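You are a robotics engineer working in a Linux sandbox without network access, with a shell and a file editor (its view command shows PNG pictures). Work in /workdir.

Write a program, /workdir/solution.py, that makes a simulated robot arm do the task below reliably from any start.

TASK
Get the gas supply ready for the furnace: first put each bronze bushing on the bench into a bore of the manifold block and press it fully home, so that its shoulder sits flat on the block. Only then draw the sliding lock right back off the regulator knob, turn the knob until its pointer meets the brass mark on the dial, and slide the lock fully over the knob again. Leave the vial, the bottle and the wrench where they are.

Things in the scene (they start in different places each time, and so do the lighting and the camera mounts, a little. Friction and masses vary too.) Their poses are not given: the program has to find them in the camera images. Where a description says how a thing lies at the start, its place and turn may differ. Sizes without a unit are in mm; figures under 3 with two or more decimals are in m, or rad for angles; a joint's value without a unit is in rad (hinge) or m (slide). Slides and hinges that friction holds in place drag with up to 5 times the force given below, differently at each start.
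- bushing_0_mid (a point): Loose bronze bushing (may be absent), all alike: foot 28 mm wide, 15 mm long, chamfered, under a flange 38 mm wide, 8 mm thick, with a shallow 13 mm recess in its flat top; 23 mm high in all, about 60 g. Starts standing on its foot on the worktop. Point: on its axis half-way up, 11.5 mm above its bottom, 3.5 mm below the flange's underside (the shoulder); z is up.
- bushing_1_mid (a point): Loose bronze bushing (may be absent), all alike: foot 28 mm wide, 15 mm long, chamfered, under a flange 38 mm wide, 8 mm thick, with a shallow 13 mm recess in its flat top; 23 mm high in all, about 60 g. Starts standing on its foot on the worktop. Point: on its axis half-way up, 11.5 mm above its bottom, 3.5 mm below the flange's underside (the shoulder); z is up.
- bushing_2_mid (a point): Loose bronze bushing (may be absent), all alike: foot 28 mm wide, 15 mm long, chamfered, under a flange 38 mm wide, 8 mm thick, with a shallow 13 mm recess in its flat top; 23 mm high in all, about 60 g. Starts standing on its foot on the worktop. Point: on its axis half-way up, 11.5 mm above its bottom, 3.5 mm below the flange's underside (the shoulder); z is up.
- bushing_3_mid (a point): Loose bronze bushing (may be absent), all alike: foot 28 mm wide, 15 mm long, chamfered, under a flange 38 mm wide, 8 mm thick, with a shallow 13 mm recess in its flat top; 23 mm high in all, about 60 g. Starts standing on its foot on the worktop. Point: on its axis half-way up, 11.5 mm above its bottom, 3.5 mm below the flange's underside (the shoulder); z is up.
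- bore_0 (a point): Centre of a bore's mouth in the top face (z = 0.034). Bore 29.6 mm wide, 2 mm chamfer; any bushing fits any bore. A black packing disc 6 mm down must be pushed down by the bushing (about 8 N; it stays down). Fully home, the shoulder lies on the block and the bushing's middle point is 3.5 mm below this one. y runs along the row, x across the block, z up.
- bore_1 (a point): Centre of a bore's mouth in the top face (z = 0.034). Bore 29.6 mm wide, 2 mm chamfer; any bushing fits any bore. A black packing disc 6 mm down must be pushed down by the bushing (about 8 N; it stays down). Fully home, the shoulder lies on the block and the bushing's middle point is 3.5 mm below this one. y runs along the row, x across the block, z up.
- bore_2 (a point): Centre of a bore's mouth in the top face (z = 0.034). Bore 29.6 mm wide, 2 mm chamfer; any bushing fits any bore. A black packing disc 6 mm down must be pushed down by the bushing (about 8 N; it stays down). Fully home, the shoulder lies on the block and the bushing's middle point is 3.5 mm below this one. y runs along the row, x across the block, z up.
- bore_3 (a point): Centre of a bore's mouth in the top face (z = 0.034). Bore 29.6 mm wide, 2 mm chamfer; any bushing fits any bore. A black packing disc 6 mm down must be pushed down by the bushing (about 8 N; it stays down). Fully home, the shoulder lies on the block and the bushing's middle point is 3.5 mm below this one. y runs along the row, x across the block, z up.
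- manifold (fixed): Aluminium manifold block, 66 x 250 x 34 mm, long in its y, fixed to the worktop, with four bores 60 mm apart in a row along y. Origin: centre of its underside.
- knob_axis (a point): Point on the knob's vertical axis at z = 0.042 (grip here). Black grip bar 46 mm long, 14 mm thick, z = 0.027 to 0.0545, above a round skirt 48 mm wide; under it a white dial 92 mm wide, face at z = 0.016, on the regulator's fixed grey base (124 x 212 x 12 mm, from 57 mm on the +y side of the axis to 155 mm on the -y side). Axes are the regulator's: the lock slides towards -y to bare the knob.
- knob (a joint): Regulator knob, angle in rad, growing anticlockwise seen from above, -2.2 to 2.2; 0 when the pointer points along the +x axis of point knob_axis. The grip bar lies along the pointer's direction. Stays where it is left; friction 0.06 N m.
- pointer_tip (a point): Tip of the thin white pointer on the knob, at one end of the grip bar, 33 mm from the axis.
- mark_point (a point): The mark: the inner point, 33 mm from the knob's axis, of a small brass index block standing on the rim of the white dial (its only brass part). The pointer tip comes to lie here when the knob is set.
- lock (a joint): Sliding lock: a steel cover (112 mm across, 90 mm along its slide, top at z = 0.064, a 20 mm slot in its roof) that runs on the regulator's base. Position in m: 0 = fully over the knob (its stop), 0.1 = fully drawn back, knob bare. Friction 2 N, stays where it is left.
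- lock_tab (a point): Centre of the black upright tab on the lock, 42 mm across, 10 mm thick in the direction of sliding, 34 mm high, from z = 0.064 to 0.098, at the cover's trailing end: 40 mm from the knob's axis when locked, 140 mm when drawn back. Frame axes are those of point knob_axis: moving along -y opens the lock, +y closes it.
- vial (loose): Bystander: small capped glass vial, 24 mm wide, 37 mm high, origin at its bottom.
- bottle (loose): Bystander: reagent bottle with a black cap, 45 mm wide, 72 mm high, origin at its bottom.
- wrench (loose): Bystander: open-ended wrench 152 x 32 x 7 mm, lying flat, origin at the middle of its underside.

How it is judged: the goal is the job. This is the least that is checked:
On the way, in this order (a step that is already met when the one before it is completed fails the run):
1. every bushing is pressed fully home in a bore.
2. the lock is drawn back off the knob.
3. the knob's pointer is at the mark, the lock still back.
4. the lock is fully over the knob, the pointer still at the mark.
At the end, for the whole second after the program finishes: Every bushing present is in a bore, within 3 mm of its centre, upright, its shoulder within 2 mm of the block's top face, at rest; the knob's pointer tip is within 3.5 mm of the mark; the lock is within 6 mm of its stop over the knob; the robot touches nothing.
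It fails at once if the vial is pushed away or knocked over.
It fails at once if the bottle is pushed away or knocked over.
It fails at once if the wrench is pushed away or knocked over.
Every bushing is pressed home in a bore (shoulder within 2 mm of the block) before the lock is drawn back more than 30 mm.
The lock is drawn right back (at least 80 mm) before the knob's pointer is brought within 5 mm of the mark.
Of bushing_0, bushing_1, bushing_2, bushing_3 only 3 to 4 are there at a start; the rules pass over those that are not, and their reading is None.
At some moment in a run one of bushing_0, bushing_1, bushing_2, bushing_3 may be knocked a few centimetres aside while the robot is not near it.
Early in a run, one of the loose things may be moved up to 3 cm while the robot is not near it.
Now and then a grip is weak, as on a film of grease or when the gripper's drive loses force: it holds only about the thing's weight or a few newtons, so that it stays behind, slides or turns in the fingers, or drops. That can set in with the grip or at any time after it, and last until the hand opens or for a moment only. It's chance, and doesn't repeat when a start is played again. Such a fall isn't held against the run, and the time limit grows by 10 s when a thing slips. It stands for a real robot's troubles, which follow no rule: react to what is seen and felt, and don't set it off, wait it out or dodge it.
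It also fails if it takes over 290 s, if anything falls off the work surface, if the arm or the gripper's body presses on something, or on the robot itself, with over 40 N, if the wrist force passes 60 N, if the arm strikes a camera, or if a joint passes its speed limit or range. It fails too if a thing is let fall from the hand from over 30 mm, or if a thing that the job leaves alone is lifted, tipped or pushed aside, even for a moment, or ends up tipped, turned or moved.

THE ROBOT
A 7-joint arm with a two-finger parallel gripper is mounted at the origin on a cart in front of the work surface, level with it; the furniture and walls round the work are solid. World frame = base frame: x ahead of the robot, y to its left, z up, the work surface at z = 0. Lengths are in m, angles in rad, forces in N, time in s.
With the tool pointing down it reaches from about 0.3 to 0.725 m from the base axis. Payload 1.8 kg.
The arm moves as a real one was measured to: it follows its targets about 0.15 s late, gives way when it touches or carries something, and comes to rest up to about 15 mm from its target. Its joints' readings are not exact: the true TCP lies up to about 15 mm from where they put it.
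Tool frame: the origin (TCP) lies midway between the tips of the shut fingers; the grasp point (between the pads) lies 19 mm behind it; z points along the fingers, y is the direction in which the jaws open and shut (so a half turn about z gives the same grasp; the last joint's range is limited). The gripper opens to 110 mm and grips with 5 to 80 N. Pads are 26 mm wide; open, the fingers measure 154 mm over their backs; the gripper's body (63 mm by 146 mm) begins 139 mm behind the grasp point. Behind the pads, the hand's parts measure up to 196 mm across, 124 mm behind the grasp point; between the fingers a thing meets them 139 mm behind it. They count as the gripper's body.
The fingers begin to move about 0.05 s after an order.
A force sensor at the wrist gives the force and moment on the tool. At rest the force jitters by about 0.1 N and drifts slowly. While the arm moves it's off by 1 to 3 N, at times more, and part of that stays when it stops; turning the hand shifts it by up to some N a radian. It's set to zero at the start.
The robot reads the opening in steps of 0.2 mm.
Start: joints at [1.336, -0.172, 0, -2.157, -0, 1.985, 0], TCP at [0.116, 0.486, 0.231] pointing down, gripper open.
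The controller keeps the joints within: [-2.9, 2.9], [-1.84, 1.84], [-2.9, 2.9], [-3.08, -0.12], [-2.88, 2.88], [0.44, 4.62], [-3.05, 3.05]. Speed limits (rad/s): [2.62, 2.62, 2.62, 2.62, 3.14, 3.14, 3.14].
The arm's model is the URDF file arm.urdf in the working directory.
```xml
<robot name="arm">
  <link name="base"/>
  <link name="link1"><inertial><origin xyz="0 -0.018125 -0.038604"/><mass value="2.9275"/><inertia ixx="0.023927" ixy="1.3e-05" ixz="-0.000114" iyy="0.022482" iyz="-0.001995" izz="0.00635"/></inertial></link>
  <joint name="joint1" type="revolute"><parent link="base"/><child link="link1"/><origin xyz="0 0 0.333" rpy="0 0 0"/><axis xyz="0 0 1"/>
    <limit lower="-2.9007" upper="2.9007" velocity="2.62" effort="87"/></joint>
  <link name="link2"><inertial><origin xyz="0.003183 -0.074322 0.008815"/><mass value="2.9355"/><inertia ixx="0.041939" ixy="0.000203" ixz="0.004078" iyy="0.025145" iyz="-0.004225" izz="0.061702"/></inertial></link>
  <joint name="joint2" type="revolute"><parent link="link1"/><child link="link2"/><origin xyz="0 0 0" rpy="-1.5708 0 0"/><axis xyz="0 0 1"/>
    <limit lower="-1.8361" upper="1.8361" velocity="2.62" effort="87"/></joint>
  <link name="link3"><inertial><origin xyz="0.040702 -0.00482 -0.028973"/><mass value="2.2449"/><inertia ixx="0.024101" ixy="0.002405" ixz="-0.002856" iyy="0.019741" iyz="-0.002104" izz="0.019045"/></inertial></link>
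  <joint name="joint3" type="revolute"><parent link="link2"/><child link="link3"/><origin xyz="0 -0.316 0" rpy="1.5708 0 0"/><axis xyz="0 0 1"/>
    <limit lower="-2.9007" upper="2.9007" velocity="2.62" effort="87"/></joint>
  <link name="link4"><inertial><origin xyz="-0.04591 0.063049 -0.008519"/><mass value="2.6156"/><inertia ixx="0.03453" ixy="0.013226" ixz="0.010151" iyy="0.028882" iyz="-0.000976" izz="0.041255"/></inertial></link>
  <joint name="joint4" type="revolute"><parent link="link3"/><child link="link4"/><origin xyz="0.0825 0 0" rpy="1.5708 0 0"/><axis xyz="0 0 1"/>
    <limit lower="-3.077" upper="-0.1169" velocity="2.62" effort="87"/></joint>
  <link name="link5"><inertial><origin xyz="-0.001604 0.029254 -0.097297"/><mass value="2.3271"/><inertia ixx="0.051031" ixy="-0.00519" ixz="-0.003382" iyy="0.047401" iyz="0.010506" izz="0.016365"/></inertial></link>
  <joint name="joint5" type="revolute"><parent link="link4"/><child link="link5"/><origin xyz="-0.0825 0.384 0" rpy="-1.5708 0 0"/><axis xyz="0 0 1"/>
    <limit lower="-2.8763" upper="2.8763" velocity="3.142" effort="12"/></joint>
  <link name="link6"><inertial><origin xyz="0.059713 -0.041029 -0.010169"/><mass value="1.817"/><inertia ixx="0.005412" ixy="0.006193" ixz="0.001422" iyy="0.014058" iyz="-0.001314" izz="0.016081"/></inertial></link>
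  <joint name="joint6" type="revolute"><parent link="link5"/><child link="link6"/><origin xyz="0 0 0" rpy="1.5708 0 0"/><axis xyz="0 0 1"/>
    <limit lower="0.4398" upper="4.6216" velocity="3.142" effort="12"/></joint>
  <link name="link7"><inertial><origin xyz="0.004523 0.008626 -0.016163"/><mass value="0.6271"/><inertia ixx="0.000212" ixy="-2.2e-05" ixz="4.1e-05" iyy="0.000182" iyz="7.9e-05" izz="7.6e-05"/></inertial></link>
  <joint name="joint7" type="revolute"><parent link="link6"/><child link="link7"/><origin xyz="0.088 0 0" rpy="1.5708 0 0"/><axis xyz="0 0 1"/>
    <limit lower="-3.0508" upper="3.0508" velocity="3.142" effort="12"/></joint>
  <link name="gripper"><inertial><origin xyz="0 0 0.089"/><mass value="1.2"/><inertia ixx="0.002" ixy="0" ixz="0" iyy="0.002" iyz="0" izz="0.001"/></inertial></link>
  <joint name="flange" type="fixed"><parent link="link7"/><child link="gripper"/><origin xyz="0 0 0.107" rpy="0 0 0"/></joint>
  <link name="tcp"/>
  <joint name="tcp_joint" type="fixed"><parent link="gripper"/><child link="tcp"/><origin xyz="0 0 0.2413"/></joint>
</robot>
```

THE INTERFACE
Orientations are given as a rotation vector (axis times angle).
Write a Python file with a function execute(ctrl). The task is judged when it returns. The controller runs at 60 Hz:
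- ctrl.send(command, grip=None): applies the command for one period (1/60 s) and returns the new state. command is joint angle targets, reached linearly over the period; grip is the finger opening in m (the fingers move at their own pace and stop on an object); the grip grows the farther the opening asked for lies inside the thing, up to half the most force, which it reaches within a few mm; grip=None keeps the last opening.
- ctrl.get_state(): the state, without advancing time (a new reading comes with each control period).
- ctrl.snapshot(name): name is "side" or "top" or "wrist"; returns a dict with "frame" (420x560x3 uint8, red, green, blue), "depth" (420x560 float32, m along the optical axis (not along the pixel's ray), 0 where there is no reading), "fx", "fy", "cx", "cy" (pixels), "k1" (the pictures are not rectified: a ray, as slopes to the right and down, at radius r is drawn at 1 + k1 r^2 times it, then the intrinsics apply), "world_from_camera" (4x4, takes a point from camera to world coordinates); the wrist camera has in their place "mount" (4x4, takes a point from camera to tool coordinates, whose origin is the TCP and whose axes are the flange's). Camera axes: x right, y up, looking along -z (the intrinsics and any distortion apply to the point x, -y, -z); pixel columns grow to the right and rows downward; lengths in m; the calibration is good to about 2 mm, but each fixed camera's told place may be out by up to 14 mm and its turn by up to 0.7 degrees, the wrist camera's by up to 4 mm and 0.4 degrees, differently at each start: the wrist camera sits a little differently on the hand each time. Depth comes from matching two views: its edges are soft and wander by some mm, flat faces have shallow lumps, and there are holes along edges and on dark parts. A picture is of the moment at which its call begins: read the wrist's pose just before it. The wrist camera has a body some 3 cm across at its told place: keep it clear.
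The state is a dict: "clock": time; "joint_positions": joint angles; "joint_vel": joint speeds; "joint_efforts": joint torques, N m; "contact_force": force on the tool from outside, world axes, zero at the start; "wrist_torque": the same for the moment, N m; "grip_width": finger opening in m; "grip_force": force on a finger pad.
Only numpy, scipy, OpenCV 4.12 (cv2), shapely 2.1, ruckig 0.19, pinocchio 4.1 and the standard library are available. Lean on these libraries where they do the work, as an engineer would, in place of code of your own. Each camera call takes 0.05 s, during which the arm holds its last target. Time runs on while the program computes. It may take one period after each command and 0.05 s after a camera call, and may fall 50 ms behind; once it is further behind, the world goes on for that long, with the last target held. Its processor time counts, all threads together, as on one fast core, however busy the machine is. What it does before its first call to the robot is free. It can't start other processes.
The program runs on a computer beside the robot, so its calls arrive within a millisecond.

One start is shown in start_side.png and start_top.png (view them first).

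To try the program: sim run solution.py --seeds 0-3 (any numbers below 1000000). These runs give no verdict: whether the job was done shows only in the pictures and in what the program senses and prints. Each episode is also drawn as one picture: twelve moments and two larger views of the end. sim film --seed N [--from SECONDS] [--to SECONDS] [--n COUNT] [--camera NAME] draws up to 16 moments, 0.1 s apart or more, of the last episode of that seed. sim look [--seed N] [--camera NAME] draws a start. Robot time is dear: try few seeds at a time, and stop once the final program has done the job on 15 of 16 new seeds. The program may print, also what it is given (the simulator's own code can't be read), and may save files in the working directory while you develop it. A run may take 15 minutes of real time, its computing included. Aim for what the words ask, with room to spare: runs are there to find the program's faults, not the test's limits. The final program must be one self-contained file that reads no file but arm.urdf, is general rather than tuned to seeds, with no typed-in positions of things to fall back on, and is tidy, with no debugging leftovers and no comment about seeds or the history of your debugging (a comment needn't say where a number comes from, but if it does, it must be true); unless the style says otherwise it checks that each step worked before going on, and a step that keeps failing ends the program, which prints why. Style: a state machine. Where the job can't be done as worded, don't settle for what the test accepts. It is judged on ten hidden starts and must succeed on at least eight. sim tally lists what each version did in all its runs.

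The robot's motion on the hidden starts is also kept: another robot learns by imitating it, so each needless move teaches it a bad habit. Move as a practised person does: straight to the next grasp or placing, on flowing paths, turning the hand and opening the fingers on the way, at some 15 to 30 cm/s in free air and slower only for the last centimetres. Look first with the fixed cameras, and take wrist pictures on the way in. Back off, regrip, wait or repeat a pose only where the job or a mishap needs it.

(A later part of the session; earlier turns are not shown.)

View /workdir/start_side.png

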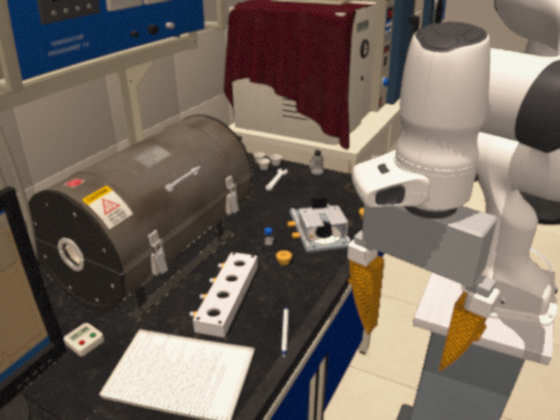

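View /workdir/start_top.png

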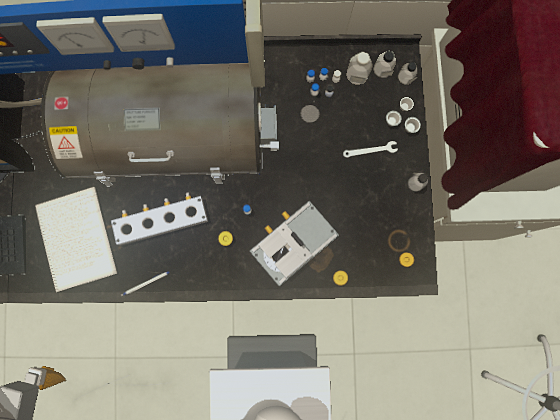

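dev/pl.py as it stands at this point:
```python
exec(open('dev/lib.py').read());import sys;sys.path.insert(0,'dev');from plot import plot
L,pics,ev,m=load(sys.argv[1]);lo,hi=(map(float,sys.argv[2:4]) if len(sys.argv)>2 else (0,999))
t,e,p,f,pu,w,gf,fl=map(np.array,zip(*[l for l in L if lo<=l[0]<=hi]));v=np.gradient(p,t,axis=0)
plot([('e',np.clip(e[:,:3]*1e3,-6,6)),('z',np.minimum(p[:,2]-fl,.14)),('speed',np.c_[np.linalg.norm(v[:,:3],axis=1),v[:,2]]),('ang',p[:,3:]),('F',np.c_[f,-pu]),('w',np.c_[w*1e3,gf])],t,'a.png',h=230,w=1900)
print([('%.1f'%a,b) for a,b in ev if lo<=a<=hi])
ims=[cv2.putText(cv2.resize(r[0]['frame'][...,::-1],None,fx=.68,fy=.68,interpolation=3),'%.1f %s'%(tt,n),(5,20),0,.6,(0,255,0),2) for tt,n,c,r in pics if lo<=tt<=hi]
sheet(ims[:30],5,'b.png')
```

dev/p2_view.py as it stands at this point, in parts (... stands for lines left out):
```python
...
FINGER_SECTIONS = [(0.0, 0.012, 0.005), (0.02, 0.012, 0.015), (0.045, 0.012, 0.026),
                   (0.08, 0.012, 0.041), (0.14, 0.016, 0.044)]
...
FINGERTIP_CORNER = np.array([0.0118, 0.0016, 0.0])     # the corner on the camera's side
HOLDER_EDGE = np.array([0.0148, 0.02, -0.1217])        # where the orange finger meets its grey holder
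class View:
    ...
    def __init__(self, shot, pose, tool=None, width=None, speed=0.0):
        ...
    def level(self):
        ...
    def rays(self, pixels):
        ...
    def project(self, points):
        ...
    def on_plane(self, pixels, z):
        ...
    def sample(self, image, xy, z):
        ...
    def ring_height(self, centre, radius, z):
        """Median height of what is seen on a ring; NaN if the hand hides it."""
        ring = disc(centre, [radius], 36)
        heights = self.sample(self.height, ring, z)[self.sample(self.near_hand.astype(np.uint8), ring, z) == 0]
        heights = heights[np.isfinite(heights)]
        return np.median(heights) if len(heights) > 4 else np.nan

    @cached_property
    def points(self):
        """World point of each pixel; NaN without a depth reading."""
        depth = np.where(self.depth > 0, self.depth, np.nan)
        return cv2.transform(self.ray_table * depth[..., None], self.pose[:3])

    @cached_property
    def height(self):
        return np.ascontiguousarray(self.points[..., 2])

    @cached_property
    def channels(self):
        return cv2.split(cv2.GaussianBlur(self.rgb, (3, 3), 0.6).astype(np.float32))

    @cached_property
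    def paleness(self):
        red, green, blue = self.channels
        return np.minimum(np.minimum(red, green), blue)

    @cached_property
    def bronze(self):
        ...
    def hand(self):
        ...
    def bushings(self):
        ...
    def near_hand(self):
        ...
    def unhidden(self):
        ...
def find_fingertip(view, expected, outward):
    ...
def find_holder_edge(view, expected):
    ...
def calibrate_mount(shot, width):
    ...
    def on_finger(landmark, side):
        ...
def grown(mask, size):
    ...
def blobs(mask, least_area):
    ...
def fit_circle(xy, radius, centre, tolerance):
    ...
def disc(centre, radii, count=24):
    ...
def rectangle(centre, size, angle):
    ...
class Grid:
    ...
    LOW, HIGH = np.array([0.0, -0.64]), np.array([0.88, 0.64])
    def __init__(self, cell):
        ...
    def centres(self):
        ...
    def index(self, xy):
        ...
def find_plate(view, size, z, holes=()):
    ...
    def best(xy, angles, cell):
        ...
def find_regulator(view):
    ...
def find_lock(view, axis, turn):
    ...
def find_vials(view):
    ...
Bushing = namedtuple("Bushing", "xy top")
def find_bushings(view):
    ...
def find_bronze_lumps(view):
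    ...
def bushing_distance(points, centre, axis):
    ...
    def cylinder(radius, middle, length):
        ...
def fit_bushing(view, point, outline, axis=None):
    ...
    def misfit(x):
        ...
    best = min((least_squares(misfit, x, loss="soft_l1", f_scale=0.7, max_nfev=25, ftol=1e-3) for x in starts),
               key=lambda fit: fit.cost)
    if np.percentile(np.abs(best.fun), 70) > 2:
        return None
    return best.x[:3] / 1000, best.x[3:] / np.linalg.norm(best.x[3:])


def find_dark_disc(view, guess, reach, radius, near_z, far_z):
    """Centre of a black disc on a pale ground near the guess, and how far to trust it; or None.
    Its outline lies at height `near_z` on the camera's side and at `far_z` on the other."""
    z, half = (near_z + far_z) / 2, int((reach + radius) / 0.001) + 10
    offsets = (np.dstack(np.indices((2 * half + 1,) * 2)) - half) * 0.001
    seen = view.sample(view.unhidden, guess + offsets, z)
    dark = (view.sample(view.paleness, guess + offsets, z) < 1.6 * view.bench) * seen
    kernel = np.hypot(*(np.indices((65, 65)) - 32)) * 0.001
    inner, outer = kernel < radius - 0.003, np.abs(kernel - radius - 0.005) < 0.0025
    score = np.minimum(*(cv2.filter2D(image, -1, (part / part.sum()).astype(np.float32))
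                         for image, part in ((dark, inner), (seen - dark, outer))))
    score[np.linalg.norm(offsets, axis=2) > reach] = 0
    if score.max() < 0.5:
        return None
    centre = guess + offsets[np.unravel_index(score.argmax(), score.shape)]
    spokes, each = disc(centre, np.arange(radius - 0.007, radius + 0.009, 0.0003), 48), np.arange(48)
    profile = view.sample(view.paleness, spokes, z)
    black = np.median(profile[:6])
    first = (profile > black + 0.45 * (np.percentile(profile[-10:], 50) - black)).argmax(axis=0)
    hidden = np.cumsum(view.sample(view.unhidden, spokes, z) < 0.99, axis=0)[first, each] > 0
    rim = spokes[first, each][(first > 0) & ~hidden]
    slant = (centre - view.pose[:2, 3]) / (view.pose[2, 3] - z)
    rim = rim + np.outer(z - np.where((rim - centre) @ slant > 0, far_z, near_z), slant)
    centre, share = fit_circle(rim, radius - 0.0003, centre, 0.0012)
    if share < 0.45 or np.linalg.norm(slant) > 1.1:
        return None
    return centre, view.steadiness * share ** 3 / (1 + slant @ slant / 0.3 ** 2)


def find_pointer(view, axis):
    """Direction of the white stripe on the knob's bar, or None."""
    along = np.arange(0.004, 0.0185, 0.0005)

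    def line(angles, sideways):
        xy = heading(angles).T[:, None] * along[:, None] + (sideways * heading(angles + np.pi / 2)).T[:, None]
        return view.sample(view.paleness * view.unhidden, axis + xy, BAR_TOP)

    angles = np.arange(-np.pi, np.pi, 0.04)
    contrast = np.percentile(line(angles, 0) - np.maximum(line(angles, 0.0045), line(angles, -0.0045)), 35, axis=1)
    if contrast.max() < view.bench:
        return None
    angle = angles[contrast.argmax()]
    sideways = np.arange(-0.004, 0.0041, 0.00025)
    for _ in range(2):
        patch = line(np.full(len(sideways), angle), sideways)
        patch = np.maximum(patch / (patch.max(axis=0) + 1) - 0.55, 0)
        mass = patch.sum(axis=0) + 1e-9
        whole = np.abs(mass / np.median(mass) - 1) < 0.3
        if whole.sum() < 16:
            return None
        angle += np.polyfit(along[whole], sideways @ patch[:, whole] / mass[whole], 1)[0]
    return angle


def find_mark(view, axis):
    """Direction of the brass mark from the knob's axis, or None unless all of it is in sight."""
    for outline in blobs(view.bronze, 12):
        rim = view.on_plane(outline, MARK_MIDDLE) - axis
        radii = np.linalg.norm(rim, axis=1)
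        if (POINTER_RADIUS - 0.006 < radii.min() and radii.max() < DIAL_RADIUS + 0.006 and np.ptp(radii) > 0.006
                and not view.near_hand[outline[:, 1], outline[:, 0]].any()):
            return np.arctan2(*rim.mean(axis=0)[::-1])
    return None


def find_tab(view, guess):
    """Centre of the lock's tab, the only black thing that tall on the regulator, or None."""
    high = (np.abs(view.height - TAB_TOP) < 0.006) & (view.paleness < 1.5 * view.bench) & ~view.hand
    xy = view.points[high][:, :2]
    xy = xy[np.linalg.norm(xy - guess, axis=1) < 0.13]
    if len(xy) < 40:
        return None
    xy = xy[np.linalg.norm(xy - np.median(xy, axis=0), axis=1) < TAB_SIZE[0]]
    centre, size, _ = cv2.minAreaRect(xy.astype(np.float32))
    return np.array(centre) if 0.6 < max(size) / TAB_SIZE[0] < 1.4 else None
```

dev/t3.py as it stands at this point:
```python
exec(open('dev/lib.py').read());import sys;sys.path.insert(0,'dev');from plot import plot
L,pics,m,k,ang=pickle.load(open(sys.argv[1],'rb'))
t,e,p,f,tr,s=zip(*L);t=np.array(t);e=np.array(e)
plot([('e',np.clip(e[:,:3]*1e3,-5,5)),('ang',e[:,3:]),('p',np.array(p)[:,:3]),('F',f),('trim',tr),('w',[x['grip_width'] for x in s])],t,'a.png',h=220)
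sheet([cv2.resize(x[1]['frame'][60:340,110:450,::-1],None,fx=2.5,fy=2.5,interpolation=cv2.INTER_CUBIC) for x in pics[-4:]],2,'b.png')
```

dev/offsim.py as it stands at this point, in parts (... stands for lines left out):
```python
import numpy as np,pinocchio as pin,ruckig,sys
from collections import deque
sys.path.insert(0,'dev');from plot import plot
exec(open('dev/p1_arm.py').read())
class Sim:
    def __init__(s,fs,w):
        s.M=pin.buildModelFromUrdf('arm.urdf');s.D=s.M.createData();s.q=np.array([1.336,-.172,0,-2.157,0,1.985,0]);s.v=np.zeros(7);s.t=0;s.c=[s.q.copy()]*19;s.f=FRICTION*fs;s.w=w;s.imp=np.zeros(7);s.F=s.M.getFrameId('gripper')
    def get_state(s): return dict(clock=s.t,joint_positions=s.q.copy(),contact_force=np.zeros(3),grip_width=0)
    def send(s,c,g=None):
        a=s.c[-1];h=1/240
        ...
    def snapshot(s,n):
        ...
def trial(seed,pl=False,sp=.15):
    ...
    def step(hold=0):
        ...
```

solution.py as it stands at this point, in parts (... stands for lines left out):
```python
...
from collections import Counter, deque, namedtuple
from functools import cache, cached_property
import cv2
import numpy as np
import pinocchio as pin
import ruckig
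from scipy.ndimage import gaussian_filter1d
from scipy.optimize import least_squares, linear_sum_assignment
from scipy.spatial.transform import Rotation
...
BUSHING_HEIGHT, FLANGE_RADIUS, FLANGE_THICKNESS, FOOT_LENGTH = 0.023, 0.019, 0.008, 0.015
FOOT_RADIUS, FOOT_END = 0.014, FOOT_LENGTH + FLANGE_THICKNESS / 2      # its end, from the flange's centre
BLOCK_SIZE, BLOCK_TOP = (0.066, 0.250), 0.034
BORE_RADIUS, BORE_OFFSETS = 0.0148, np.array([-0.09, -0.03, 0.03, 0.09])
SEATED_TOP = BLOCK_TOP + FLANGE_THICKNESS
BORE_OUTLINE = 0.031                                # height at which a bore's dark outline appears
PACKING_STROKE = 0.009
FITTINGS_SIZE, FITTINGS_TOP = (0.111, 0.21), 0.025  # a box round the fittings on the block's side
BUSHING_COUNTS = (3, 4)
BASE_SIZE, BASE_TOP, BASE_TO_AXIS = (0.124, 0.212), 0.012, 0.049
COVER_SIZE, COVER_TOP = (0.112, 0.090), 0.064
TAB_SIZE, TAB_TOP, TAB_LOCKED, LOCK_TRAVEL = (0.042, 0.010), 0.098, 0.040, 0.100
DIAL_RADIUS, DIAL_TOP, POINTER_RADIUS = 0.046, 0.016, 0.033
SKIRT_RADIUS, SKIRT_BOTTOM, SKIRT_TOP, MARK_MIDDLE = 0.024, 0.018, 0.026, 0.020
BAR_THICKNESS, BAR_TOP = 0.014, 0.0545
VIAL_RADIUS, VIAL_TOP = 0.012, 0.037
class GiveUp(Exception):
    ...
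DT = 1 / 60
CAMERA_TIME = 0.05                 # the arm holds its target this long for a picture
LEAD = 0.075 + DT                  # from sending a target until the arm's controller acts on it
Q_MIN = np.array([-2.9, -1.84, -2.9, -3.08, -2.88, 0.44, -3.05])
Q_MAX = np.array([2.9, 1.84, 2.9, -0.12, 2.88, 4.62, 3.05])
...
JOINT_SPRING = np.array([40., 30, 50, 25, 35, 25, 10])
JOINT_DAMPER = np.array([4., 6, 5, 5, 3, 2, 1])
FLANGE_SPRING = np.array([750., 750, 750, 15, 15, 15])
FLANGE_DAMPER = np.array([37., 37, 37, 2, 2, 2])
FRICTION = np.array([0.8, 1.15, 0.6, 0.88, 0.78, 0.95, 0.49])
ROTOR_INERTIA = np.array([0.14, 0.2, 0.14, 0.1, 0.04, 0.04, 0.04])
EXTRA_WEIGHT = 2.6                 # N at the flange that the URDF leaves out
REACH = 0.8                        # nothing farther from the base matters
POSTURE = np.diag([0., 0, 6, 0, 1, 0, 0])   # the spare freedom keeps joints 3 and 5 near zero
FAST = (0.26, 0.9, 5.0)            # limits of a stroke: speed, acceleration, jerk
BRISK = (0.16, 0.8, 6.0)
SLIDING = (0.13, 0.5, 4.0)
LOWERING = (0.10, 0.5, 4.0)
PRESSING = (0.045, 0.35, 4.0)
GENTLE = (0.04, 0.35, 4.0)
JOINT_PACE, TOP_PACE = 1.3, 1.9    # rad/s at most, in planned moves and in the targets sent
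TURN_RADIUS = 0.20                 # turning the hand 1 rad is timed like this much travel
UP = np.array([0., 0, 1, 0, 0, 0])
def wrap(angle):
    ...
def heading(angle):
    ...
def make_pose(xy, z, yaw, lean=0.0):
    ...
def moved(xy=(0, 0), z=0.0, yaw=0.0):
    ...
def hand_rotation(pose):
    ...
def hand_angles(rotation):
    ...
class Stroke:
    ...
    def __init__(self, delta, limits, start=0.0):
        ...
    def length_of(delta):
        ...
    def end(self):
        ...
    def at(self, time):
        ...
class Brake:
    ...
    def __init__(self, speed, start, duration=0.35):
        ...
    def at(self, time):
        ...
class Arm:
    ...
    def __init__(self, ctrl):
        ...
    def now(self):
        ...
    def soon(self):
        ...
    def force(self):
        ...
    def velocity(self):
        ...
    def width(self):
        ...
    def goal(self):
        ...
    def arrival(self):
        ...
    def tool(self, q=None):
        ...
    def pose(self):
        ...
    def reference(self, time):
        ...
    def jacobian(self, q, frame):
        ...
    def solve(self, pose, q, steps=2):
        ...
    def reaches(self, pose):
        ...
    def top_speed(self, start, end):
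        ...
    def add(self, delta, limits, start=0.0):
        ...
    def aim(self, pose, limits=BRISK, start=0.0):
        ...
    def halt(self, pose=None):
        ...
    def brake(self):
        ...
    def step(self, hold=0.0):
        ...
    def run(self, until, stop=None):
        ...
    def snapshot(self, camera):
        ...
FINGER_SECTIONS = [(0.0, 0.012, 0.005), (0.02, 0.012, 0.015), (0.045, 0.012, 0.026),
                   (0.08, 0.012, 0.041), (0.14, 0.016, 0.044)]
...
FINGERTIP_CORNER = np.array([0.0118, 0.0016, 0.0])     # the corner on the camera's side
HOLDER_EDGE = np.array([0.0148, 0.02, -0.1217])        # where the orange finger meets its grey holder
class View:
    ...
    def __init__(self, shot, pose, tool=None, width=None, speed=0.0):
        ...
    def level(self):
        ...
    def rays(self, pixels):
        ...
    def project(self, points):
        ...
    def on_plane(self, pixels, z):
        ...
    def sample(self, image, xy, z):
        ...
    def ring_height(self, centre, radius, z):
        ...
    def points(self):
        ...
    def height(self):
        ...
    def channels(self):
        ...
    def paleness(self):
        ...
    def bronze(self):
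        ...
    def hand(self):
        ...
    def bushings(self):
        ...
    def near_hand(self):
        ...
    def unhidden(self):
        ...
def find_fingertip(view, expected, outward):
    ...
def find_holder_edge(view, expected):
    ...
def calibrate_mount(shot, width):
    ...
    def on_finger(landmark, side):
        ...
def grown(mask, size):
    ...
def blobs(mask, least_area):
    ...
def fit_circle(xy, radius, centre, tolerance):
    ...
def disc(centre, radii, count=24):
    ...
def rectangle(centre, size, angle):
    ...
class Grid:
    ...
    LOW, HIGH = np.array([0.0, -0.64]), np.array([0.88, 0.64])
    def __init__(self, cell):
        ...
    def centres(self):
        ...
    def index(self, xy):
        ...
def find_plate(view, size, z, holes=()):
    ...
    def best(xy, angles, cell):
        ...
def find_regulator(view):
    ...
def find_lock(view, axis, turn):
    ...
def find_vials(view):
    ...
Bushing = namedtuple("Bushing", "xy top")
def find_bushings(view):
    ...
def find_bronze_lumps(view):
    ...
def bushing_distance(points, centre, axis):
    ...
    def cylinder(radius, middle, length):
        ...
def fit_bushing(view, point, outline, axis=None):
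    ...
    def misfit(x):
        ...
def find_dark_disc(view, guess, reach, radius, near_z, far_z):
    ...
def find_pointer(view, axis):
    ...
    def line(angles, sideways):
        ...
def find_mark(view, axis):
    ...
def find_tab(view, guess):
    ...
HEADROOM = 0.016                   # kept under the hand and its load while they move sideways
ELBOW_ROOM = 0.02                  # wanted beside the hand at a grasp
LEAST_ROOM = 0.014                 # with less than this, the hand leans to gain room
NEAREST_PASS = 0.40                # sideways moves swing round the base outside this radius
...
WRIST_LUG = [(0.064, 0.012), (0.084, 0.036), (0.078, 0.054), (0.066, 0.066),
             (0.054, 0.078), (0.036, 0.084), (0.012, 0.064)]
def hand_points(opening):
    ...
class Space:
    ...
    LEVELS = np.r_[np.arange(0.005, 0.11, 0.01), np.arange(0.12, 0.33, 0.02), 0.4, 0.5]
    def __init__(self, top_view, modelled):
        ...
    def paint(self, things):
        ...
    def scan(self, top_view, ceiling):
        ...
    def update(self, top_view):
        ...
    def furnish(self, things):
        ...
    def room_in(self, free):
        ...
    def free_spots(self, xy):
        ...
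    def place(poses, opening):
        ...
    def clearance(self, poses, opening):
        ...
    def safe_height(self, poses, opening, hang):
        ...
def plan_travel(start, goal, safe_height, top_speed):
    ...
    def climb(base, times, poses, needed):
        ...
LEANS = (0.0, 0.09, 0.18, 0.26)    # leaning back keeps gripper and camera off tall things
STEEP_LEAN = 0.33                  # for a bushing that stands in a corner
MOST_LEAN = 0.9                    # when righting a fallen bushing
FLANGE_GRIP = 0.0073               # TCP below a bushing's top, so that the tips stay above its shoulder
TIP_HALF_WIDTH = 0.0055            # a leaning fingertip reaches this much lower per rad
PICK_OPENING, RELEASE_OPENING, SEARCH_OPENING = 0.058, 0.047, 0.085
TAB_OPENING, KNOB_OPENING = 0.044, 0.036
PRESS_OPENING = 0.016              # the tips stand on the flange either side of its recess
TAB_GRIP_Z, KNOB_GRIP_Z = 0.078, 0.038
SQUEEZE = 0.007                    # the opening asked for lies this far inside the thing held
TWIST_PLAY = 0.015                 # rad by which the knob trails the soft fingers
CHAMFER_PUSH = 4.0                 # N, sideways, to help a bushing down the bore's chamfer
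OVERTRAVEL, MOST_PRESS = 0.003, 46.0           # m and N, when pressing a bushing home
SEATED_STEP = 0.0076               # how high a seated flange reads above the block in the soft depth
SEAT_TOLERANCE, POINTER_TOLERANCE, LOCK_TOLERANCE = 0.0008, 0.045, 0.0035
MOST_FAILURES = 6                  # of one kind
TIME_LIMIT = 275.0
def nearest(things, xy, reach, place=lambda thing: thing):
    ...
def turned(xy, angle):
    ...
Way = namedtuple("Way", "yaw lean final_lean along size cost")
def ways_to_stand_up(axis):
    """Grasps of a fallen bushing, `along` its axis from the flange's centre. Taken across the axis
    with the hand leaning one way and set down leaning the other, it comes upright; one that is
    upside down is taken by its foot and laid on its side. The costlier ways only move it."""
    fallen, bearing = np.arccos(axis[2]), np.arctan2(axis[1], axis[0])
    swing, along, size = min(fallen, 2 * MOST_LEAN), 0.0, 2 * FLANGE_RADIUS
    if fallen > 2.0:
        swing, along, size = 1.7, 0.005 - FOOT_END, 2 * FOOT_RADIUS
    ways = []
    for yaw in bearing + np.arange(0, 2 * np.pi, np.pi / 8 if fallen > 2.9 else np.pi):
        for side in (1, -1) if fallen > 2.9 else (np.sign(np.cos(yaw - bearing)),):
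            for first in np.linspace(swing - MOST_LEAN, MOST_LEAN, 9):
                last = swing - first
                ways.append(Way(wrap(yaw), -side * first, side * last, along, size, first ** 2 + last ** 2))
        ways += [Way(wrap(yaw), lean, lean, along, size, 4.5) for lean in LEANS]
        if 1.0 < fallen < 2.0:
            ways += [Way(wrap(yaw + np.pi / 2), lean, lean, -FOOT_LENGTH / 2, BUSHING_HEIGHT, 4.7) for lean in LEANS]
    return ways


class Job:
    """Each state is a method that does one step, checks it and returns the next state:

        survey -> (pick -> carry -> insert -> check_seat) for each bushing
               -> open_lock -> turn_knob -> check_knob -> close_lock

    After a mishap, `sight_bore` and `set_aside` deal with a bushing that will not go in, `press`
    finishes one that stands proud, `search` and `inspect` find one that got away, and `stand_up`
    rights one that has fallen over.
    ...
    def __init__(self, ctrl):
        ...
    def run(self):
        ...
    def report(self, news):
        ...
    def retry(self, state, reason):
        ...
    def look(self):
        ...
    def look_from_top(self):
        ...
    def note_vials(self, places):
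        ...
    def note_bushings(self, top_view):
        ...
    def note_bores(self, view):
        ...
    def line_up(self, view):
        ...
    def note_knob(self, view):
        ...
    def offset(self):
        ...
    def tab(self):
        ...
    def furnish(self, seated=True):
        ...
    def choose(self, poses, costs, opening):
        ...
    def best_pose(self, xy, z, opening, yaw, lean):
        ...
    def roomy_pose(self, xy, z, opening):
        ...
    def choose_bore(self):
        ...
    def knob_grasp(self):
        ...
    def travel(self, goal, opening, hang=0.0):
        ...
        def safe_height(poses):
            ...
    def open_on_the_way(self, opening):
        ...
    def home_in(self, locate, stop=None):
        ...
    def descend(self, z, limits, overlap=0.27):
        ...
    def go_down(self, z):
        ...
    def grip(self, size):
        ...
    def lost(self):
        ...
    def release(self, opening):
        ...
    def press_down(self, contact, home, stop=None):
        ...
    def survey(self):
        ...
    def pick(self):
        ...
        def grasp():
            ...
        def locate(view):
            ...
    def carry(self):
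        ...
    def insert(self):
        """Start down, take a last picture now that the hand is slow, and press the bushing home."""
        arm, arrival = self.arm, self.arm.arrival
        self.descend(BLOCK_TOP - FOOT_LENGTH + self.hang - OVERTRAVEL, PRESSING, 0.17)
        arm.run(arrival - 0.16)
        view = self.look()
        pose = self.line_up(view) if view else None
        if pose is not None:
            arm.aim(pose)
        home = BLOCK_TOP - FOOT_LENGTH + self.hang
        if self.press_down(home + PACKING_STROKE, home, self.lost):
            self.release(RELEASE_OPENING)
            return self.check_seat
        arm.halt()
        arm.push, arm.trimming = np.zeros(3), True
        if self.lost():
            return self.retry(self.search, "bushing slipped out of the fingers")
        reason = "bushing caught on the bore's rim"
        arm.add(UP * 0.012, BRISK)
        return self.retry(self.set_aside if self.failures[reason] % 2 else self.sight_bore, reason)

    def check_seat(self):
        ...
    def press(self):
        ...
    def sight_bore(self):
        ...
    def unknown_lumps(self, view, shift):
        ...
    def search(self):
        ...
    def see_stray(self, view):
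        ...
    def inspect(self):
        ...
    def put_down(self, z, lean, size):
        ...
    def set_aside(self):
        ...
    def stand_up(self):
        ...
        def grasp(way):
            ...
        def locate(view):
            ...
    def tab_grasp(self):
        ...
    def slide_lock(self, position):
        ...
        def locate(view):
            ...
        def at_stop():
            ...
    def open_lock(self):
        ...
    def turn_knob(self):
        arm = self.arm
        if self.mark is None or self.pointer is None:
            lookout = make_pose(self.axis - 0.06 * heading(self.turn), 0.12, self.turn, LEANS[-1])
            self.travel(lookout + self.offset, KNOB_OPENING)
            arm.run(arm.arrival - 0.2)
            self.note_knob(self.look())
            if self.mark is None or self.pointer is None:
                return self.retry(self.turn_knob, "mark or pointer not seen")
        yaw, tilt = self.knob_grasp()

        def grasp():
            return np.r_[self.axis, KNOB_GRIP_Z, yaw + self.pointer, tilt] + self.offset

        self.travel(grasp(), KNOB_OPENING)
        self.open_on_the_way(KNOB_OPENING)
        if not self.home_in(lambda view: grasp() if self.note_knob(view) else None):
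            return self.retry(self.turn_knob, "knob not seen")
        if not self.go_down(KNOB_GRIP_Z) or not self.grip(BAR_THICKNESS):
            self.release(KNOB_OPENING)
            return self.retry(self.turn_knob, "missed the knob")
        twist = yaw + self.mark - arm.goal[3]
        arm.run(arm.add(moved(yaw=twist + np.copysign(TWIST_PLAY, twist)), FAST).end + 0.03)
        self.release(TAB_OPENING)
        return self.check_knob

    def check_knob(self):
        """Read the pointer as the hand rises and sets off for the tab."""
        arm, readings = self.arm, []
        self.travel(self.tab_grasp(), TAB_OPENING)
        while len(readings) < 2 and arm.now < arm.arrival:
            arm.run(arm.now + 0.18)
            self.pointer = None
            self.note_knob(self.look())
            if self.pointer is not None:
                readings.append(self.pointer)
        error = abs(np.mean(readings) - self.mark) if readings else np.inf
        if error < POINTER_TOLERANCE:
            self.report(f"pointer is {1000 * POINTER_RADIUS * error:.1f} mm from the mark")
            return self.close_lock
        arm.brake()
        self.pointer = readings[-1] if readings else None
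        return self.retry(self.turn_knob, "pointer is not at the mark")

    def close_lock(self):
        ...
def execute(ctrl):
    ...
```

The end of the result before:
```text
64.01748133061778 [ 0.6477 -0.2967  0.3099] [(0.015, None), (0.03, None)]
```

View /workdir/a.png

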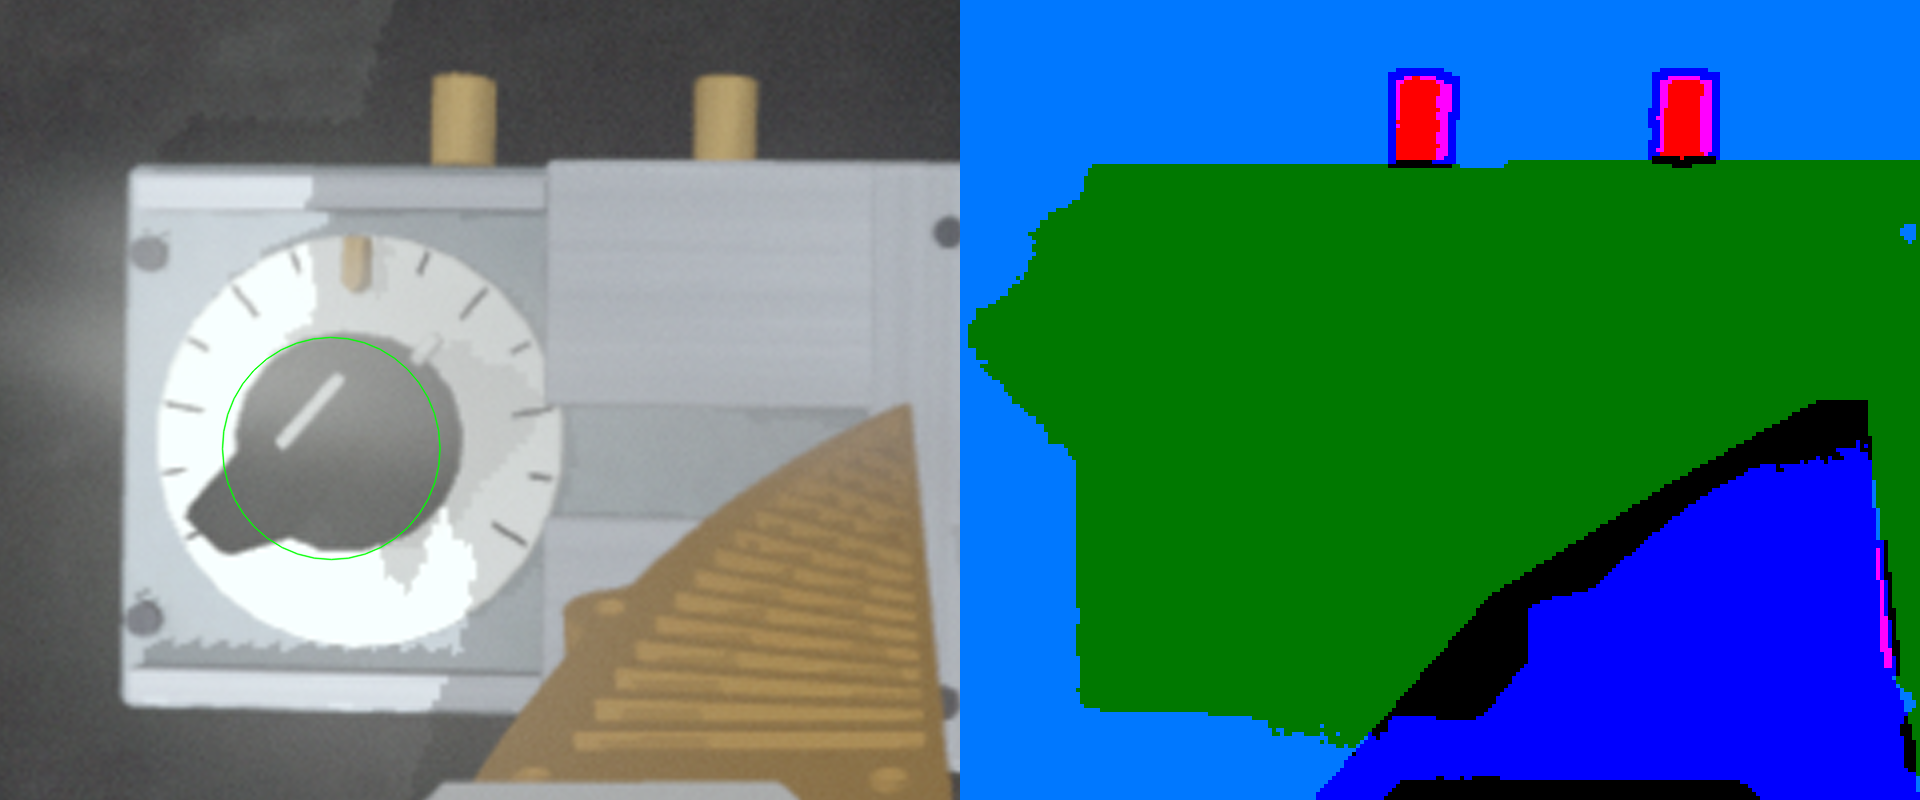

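```bash
cd /workdir && python3 dev/pl.py 16790 0 10
```

View /workdir/b.png

```text
[('0.0', 'survey'), ('0.4', 'LAG 0.23'), ('0.4', 'open_lock'), ('6.8', 'open_lock')]
```

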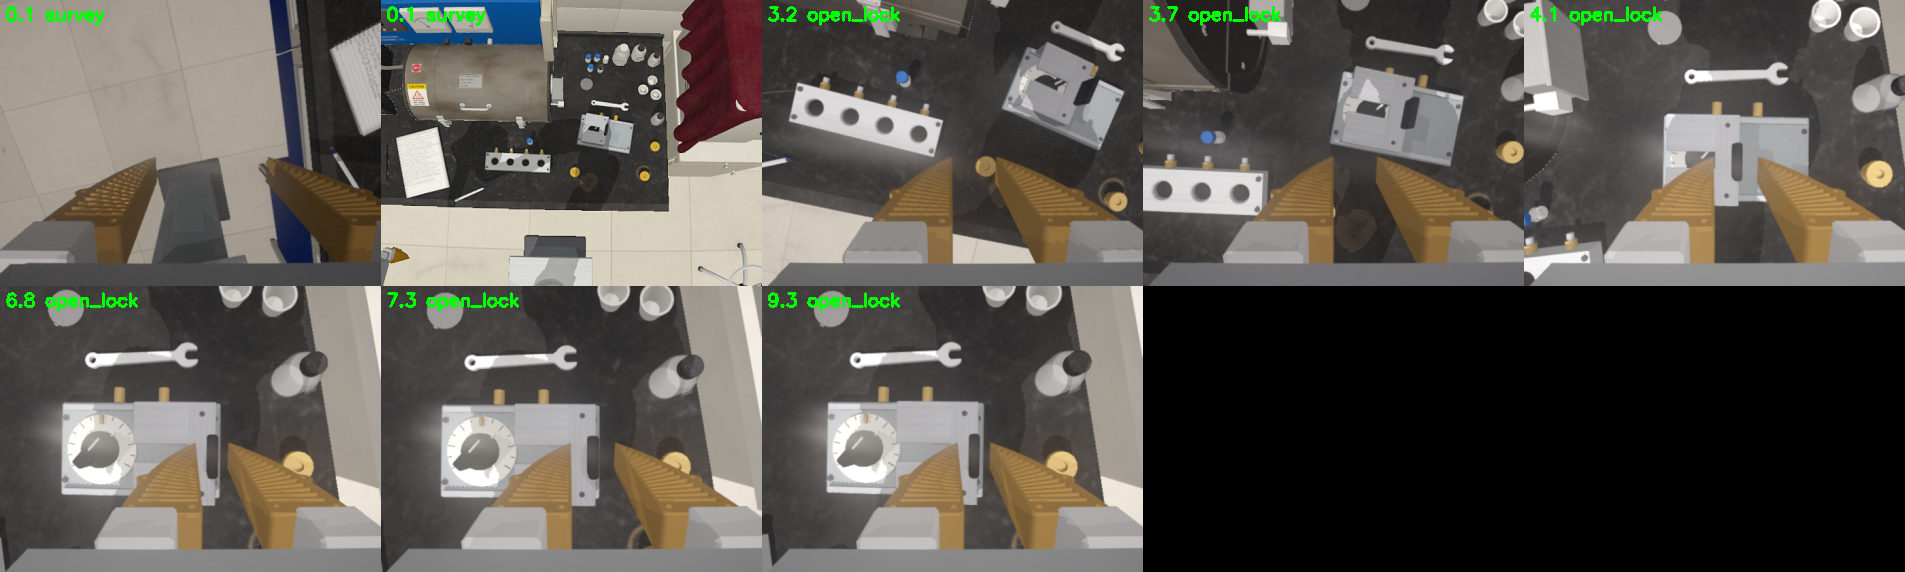

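```bash
cd /workdir && cp dev/p2_view.py dev/p2_old.py && python3 - <<'E'
exec(open('dev/ed.py').read())
edit('p2_view','''    @cached_property
    def points(self):''','''    def black_limit(self, centre, radius, z):
        """The paleness below which something near a point counts as black. Glare from white parts raises it."""
        rings = disc(centre, np.linspace(0.2, 1, 8) * radius)
        shades = self.sample(self.paleness, rings, z)[self.sample(self.unhidden, rings, z) > 0.99]
        return 0.6 * self.bench + max(np.percentile(shades, 8) if len(shades) else 0, self.bench)

    @cached_property
    def points(self):''','''    @cached_property
    def bronze(self):
        red, green, blue = self.channels
        yellow = np.minimum(red, green) - blue
        return (yellow > 0.19 * red) & (yellow > 0.5 * self.bench + 4) & ~self.hand
''','''    @cached_property
    def yellow(self):
        red, green, blue = self.channels
        return (np.minimum(red, green) - blue) * ~self.hand

    @cached_property
    def bronze(self):
        return (self.yellow > 0.19 * self.channels[0]) & (self.yellow > 0.5 * self.bench + 4)
''','''guess + offsets, z) < 1.6 * view.bench) * seen''','''guess + offsets, z) < view.black_limit(guess, radius + 0.7 * reach, z)) * seen''',
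'''(view.paleness < 1.5 * view.bench) & ~view.hand
    xy = view.points[high][:, :2]''','''~view.hand
    xy = view.points[high & (view.paleness < view.black_limit(guess, 0.025, TAB_TOP))][:, :2]''',
'''    if contrast.max() < view.bench:''','''    if contrast.max() < 0.7 * view.bench:''',
'''        patch = np.maximum(patch / (patch.max(axis=0) + 1) - 0.55, 0)
''','''        patch = patch - patch.min(axis=0)
        patch = np.maximum(patch / (patch.max(axis=0) + 1) - 0.45, 0)
''','''    for outline in blobs(view.bronze, 12):
        rim = view.on_plane(outline, MARK''','''    ring = view.sample(view.yellow, disc(axis, POINTER_RADIUS + np.arange(0.003, 0.011, 0.002), 180), MARK_MIDDLE)
    dial, brass = np.median(ring), ring.mean(axis=0).max()
    if brass < dial + 14:
        return None
    for outline in blobs(view.yellow > (dial + brass) / 2, 12):
        rim = view.on_plane(outline, MARK''')
E
cat > dev/t_gl.py <<'E'
exec(open('dev/lib.py').read());import glob,re,os
O={};exec(open('dev/p0_head.py').read()+open('dev/p1_arm.py').read()+open('dev/p2_old.py').read(),O)
keys=[f[9:-4] for f in sorted(glob.glob('data/run_*.pkl'),key=os.path.getmtime) if re.fullmatch(r'data/run_\d+.pkl',f)]
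f=lambda x:'  -  ' if x is None else '%5.2f'%x
for key in keys[-16:]:
    try:L,pics,ev,m=load(key)
    except Exception as e:continue
    tv=mkview(pics[1],m);ax,tn=find_regulator(tv);blk=find_plate(tv,BLOCK_SIZE,BLOCK_TOP,BORE_OFFSETS);bb=blk[0]+np.outer(BORE_OFFSETS,heading(blk[1]+np.pi/2))
    nb=[0,0];veil=[];ym=[];tabs=[0,0];rows=[]
    for p in pics:
        if p[2]!='wrist':continue
        v=mkview(p,m)
        if v is None:continue
        s,T,w=p[3][:3];o=O['View'](s,T@m,T,w).level()
        if p[1] in('carry','insert','check_seat','pick'):
            for b in bb:
                a=O['find_dark_disc'](o,b,.029,BORE_RADIUS,BORE_OUTLINE,BORE_OUTLINE);n=find_dark_disc(v,a[0] if a else b,.008 if a else .029,BORE_RADIUS,BORE_OUTLINE,BORE_OUTLINE)
                nb[0]+=bool(a);nb[1]+=bool(n)
                if n:veil.append(v.black_limit(n[0],.02,BORE_OUTLINE)/v.bench)
            for b in v.bushings:
                r=disc(b.xy,[.012]);ym.append(np.percentile(v.sample(np.minimum(v.yellow/(.19*v.channels[0]+1e-3),v.yellow/(.5*v.bench+4)).astype(np.float32),r,b.top),40))
        elif p[1] in('open_lock','turn_knob','check_knob','close_lock'):
            g=ax-.09*heading(tn+np.pi/2);t=O['find_tab'](o,g);tabs[0]+=t is not None;tabs[1]+=find_tab(v,g if t is None else t) is not None
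            a=O['find_dark_disc'](o,ax,.03,SKIRT_RADIUS,SKIRT_BOTTOM,SKIRT_TOP);n=find_dark_disc(v,a[0] if a else ax+.008,.015,SKIRT_RADIUS,SKIRT_BOTTOM,SKIRT_TOP)
            if a or n:
                c=(n or a)[0];rows.append('    %s %d%d lim %.1f  ptr %s %s  mark %s %s'%(p[1][:7],bool(a),bool(n),v.black_limit(c,.034,.022)/v.bench,*[f(x) for x in(O['find_pointer'](o,c),find_pointer(v,c),O['find_mark'](o,c),find_mark(v,c))]))
    print(key,'bores',nb,'veil %.2f'%max(veil,default=0),'bronze margin',np.sort(ym)[:3].round(1),'tabs',tabs);print('\n'.join(rows))
E
python3 dev/t_gl.py
```

```text
72710 bores [32, 36] veil 2.30 bronze margin [1.5 1.5 1.5] tabs [10, 9]
    open_lo 11 lim 1.7  ptr -1.38 -1.38  mark  0.65  0.65
    turn_kn 11 lim 1.9  ptr -1.39 -1.39  mark  0.64  0.65
    turn_kn 11 lim 1.9  ptr -1.39 -1.39  mark   -     -  
    check_k 11 lim 1.7  ptr  0.62  0.62  mark  0.64  0.64
    check_k 11 lim 1.7  ptr  0.63  0.62  mark  0.64  0.64
    close_l 11 lim 1.8  ptr  0.63  0.63  mark  0.64  0.64
    close_l 11 lim 1.6  ptr  0.63  0.63  mark  0.65  0.65
72207 bores [31, 29] veil 1.60 bronze margin [1.4 1.4 1.4] tabs [8, 8]
    open_lo 11 lim 1.6  ptr -1.11 -1.11  mark  0.18  0.18
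    turn_kn 11 lim 1.6  ptr -1.11 -1.11  mark  0.17  0.17
    check_k 11 lim 1.6  ptr  0.16  0.16  mark  0.17  0.17
    check_k 11 lim 1.6  ptr  0.15  0.15  mark  0.17  0.17
    close_l 11 lim 1.6  ptr  0.16  0.16  mark  0.17  0.18
    close_l 11 lim 1.6  ptr  0.16  0.16  mark  0.18  0.18
98019 bores [34, 33] veil 1.63 bronze margin [0.  1.5 1.6] tabs [7, 7]
    open_lo 11 lim 1.6  ptr -0.90 -0.90  mark  0.81  0.81
    turn_kn 11 lim 1.6  ptr -0.90 -0.90  mark   -     -  
    check_k 11 lim 1.6  ptr  0.79  0.79  mark  0.81  0.81
    check_k 11 lim 1.6  ptr  0.79  0.79  mark  0.81  0.81
    close_l 11 lim 1.6  ptr  0.79  0.79  mark  0.80  0.80
    close_l 11 lim 1.6  ptr  0.78  0.78  mark  0.81  0.81
78672 bores [50, 48] veil 1.60 bronze margin [1.4 1.5 1.5] tabs [7, 7]
    open_lo 11 lim 1.6  ptr -1.29 -1.29  mark  0.85  0.85
    open_lo 11 lim 1.6  ptr -1.30 -1.30  mark  0.85  0.85
    turn_kn 11 lim 1.6  ptr   -     -    mark   -     -  
    turn_kn 11 lim 1.6  ptr -1.31 -1.31  mark   -     -  
    check_k 11 lim 1.6  ptr  0.87  0.87  mark  0.85  0.84
    check_k 11 lim 1.6  ptr  0.86  0.86  mark  0.84  0.84
    close_l 11 lim 1.6  ptr  0.87  0.87  mark  0.84  0.84
    close_l 11 lim 1.6  ptr  0.87  0.87  mark  0.85  0.85
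34799 bores [47, 46] veil 1.70 bronze margin [0. 0. 0.] tabs [23, 23]
    open_lo 11 lim 1.6  ptr -1.47 -1.47  mark  0.15  0.15
    turn_kn 01 lim 1.6  ptr -1.47 -1.47  mark  0.15  0.15
    turn_kn 11 lim 1.6  ptr -1.50 -1.50  mark  0.14  0.15
    turn_kn 11 lim 1.6  ptr -1.48 -1.48  mark  0.14  0.13
    turn_kn 11 lim 1.6  ptr -1.48 -1.48  mark  0.13  0.13
    turn_kn 11 lim 1.6  ptr -1.48 -1.48  mark  0.13  0.13
    turn_kn 11 lim 1.6  ptr -1.47 -1.47  mark  0.13  0.13
    turn_kn 11 lim 1.6  ptr -1.47 -1.47  mark  0.13  0.14
    turn_kn 11 lim 1.6  ptr -1.47 -1.47  mark  0.13  0.13
    turn_kn 11 lim 1.6  ptr -1.47 -1.47  mark  0.13  0.14
    turn_kn 11 lim 1.6  ptr -1.47 -1.47  mark  0.13  0.14
    turn_kn 11 lim 1.6  ptr -1.47 -1.47  mark  0.13  0.14
    turn_kn 11 lim 1.6  ptr -1.47 -1.47  mark  0.13  0.14
    turn_kn 11 lim 1.6  ptr -1.47 -1.47  mark  0.13  0.14
    turn_kn 11 lim 1.6  ptr -1.47 -1.47  mark  0.14  0.14
    turn_kn 11 lim 1.6  ptr -1.47 -1.47  mark  0.14  0.14
    turn_kn 11 lim 1.6  ptr -1.47 -1.47  mark  0.14  0.14
    turn_kn 11 lim 1.6  ptr -1.47 -1.47  mark  0.14  0.14
    turn_kn 11 lim 1.6  ptr -1.47 -1.47  mark  0.14  0.14
    turn_kn 11 lim 1.6  ptr -1.48 -1.48  mark  0.13  0.14
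    check_k 01 lim 1.6  ptr  0.12  0.11  mark  0.14  0.14
    check_k 11 lim 1.6  ptr  0.10  0.10  mark  0.14  0.14
    check_k 11 lim 1.6  ptr  0.12  0.12  mark  0.15  0.15
    close_l 11 lim 1.6  ptr  0.12  0.12  mark  0.14  0.15
55989 bores [53, 53] veil 1.60 bronze margin [0.2 0.3 1.2] tabs [7, 7]
    open_lo 11 lim 1.6  ptr -1.01 -1.01  mark  0.86  0.87
    turn_kn 11 lim 1.6  ptr -1.01 -1.01  mark   -     -  
    check_k 11 lim 1.6  ptr  0.85  0.85  mark  0.86  0.86
    check_k 11 lim 1.6  ptr  0.84  0.84  mark  0.86  0.86
    close_l 11 lim 1.6  ptr  0.85  0.85  mark  0.86  0.86
    close_l 11 lim 1.6  ptr  0.85  0.85  mark  0.86  0.86
43147 bores [55, 54] veil 1.92 bronze margin [0.3 1.2 1.4] tabs [7, 7]
    open_lo 11 lim 1.6  ptr -1.44 -1.44  mark  0.10  0.11
    open_lo 11 lim 1.6  ptr -1.45 -1.45  mark  0.14  0.14
    turn_kn 01 lim 1.6  ptr -1.44 -1.44  mark  0.14  0.14
    turn_kn 11 lim 1.6  ptr -1.44 -1.44  mark  0.12  0.13
    check_k 11 lim 1.6  ptr  0.12  0.12  mark  0.13  0.13
    check_k 11 lim 1.6  ptr  0.12  0.12  mark  0.13  0.13
    close_l 11 lim 1.7  ptr  0.12  0.12  mark  0.13  0.13
    close_l 11 lim 1.6  ptr  0.11  0.11  mark  0.14  0.14
55509 bores [34, 34] veil 1.60 bronze margin [1.2 1.3 1.3] tabs [7, 7]
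    open_lo 01 lim 1.6  ptr -1.48 -1.48  mark   -     -  
    open_lo 11 lim 1.6  ptr -1.48 -1.48  mark -0.02 -0.02
    turn_kn 11 lim 1.6  ptr -1.48 -1.48  mark -0.02 -0.02
    check_k 11 lim 1.6  ptr -0.05 -0.05  mark -0.03 -0.03
    check_k 11 lim 1.6  ptr -0.04 -0.04  mark -0.03 -0.03
    close_l 11 lim 1.6  ptr -0.05 -0.05  mark -0.03 -0.02
    close_l 11 lim 1.6  ptr -0.04 -0.04  mark -0.02 -0.01
36950 bores [39, 39] veil 1.60 bronze margin [1.3 1.3 1.3] tabs [7, 7]
    open_lo 11 lim 1.6  ptr -1.45 -1.45  mark  0.51  0.52
    turn_kn 11 lim 1.6  ptr -1.46 -1.46  mark   -     -  
    check_k 11 lim 1.6  ptr  0.48  0.48  mark  0.52  0.52
    check_k 11 lim 1.6  ptr  0.48  0.48  mark  0.52  0.52
    close_l 11 lim 1.6  ptr  0.48  0.48  mark  0.51  0.51
    close_l 11 lim 1.6  ptr  0.48  0.48  mark  0.52  0.52
14856 bores [34, 34] veil 1.60 bronze margin [0.  0.  1.2] tabs [8, 8]
    open_lo 11 lim 1.6  ptr -1.63 -1.63  mark -0.14 -0.14
    turn_kn 01 lim 1.6  ptr -1.64 -1.64  mark -0.15 -0.14
    turn_kn 11 lim 1.6  ptr -1.64 -1.64  mark -0.16 -0.16
    check_k 11 lim 1.6  ptr -0.14 -0.14  mark -0.16 -0.16
    check_k 11 lim 1.6  ptr -0.14 -0.14  mark -0.16 -0.16
    close_l 11 lim 1.6  ptr -0.14 -0.14  mark -0.15 -0.16
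    close_l 11 lim 1.6  ptr -0.14 -0.14  mark -0.15 -0.15
92952 bores [43, 46] veil 2.26 bronze margin [0.6 1.4 1.4] tabs [8, 8]
    open_lo 11 lim 1.9  ptr -2.00 -2.00  mark  0.21  0.22
    turn_kn 11 lim 2.0  ptr -2.01 -2.01  mark  0.22  0.22
    turn_kn 11 lim 1.6  ptr -2.00 -2.00  mark   -     -  
    check_k 11 lim 1.6  ptr  0.22  0.22  mark  0.21  0.21
    check_k 11 lim 1.6  ptr  0.21  0.21  mark  0.21  0.21
    close_l 11 lim 1.7  ptr  0.22  0.22  mark  0.21  0.21
    close_l 11 lim 1.9  ptr  0.22  0.22  mark  0.21  0.22
48384 bores [30, 33] veil 2.32 bronze margin [1.3 1.3 1.3] tabs [7, 7]
    open_lo 11 lim 1.6  ptr   -   -0.70  mark   -    1.17
    open_lo 11 lim 1.7  ptr -0.76 -0.76  mark  1.17  1.17
    turn_kn 11 lim 1.6  ptr   -     -    mark   -     -  
    check_k 11 lim 1.7  ptr  1.14  1.14  mark  1.17  1.16
    check_k 11 lim 1.8  ptr  1.14  1.14  mark  1.16  1.16
    check_k 11 lim 1.8  ptr  1.13  1.13  mark   -    1.17
    close_l 11 lim 1.8  ptr  1.14  1.14  mark  1.16  1.17
87616 bores [43, 42] veil 1.60 bronze margin [0. 0. 0.] tabs [8, 8]
    open_lo 11 lim 1.6  ptr -0.98 -0.98  mark  0.46  0.46
    turn_kn 11 lim 1.6  ptr -1.00 -1.00  mark  0.42  0.43
    turn_kn 11 lim 1.6  ptr   -     -    mark  0.42  0.42
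    check_k 11 lim 1.6  ptr  0.46  0.46  mark  0.46  0.46
    check_k 11 lim 1.6  ptr  0.46  0.46  mark  0.46  0.45
    close_l 11 lim 1.6  ptr  0.45  0.45  mark   -    0.42
    close_l 11 lim 1.6  ptr  0.46  0.46  mark  0.45  0.46
72119 bores [61, 60] veil 1.60 bronze margin [0.  1.5 1.5] tabs [10, 10]
    open_lo 11 lim 1.6  ptr -0.98 -0.98  mark  0.06  0.06
    turn_kn 11 lim 1.6  ptr -0.98 -0.98  mark  0.06  0.06
    turn_kn 11 lim 1.6  ptr   -     -    mark  0.04  0.04
    check_k 11 lim 1.6  ptr  0.04  0.04  mark  0.04  0.05
    check_k 11 lim 1.6  ptr  0.04  0.04  mark  0.04  0.04
    close_l 11 lim 1.6  ptr  0.01  0.01  mark  0.04  0.05
    close_l 11 lim 1.6  ptr  0.04  0.04  mark  0.05  0.05
31839 bores [22, 42] veil 2.30 bronze margin [0.5 1.4 1.4] tabs [7, 7]
    open_lo 11 lim 1.8  ptr -0.82 -0.82  mark  0.39  0.39
    turn_kn 01 lim 1.7  ptr -0.91 -0.96  mark  0.37  0.38
    turn_kn 11 lim 1.6  ptr   -     -    mark  0.37  0.37
    check_k 11 lim 1.6  ptr  0.36  0.36  mark  0.36  0.36
    check_k 11 lim 1.7  ptr  0.36  0.36  mark  0.37  0.37
    close_l 11 lim 1.9  ptr   -     -    mark   -    0.42
    close_l 11 lim 1.8  ptr  0.36  0.36  mark  0.39  0.39
16790 bores [0, 0] veil 0.00 bronze margin [] tabs [6, 6]
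    open_lo 01 lim 2.3  ptr   -   -0.90  mark   -   -0.18
    open_lo 01 lim 2.3  ptr   -   -0.89  mark   -   -0.18
    open_lo 01 lim 2.4  ptr   -   -0.89  mark   -   -0.19
```

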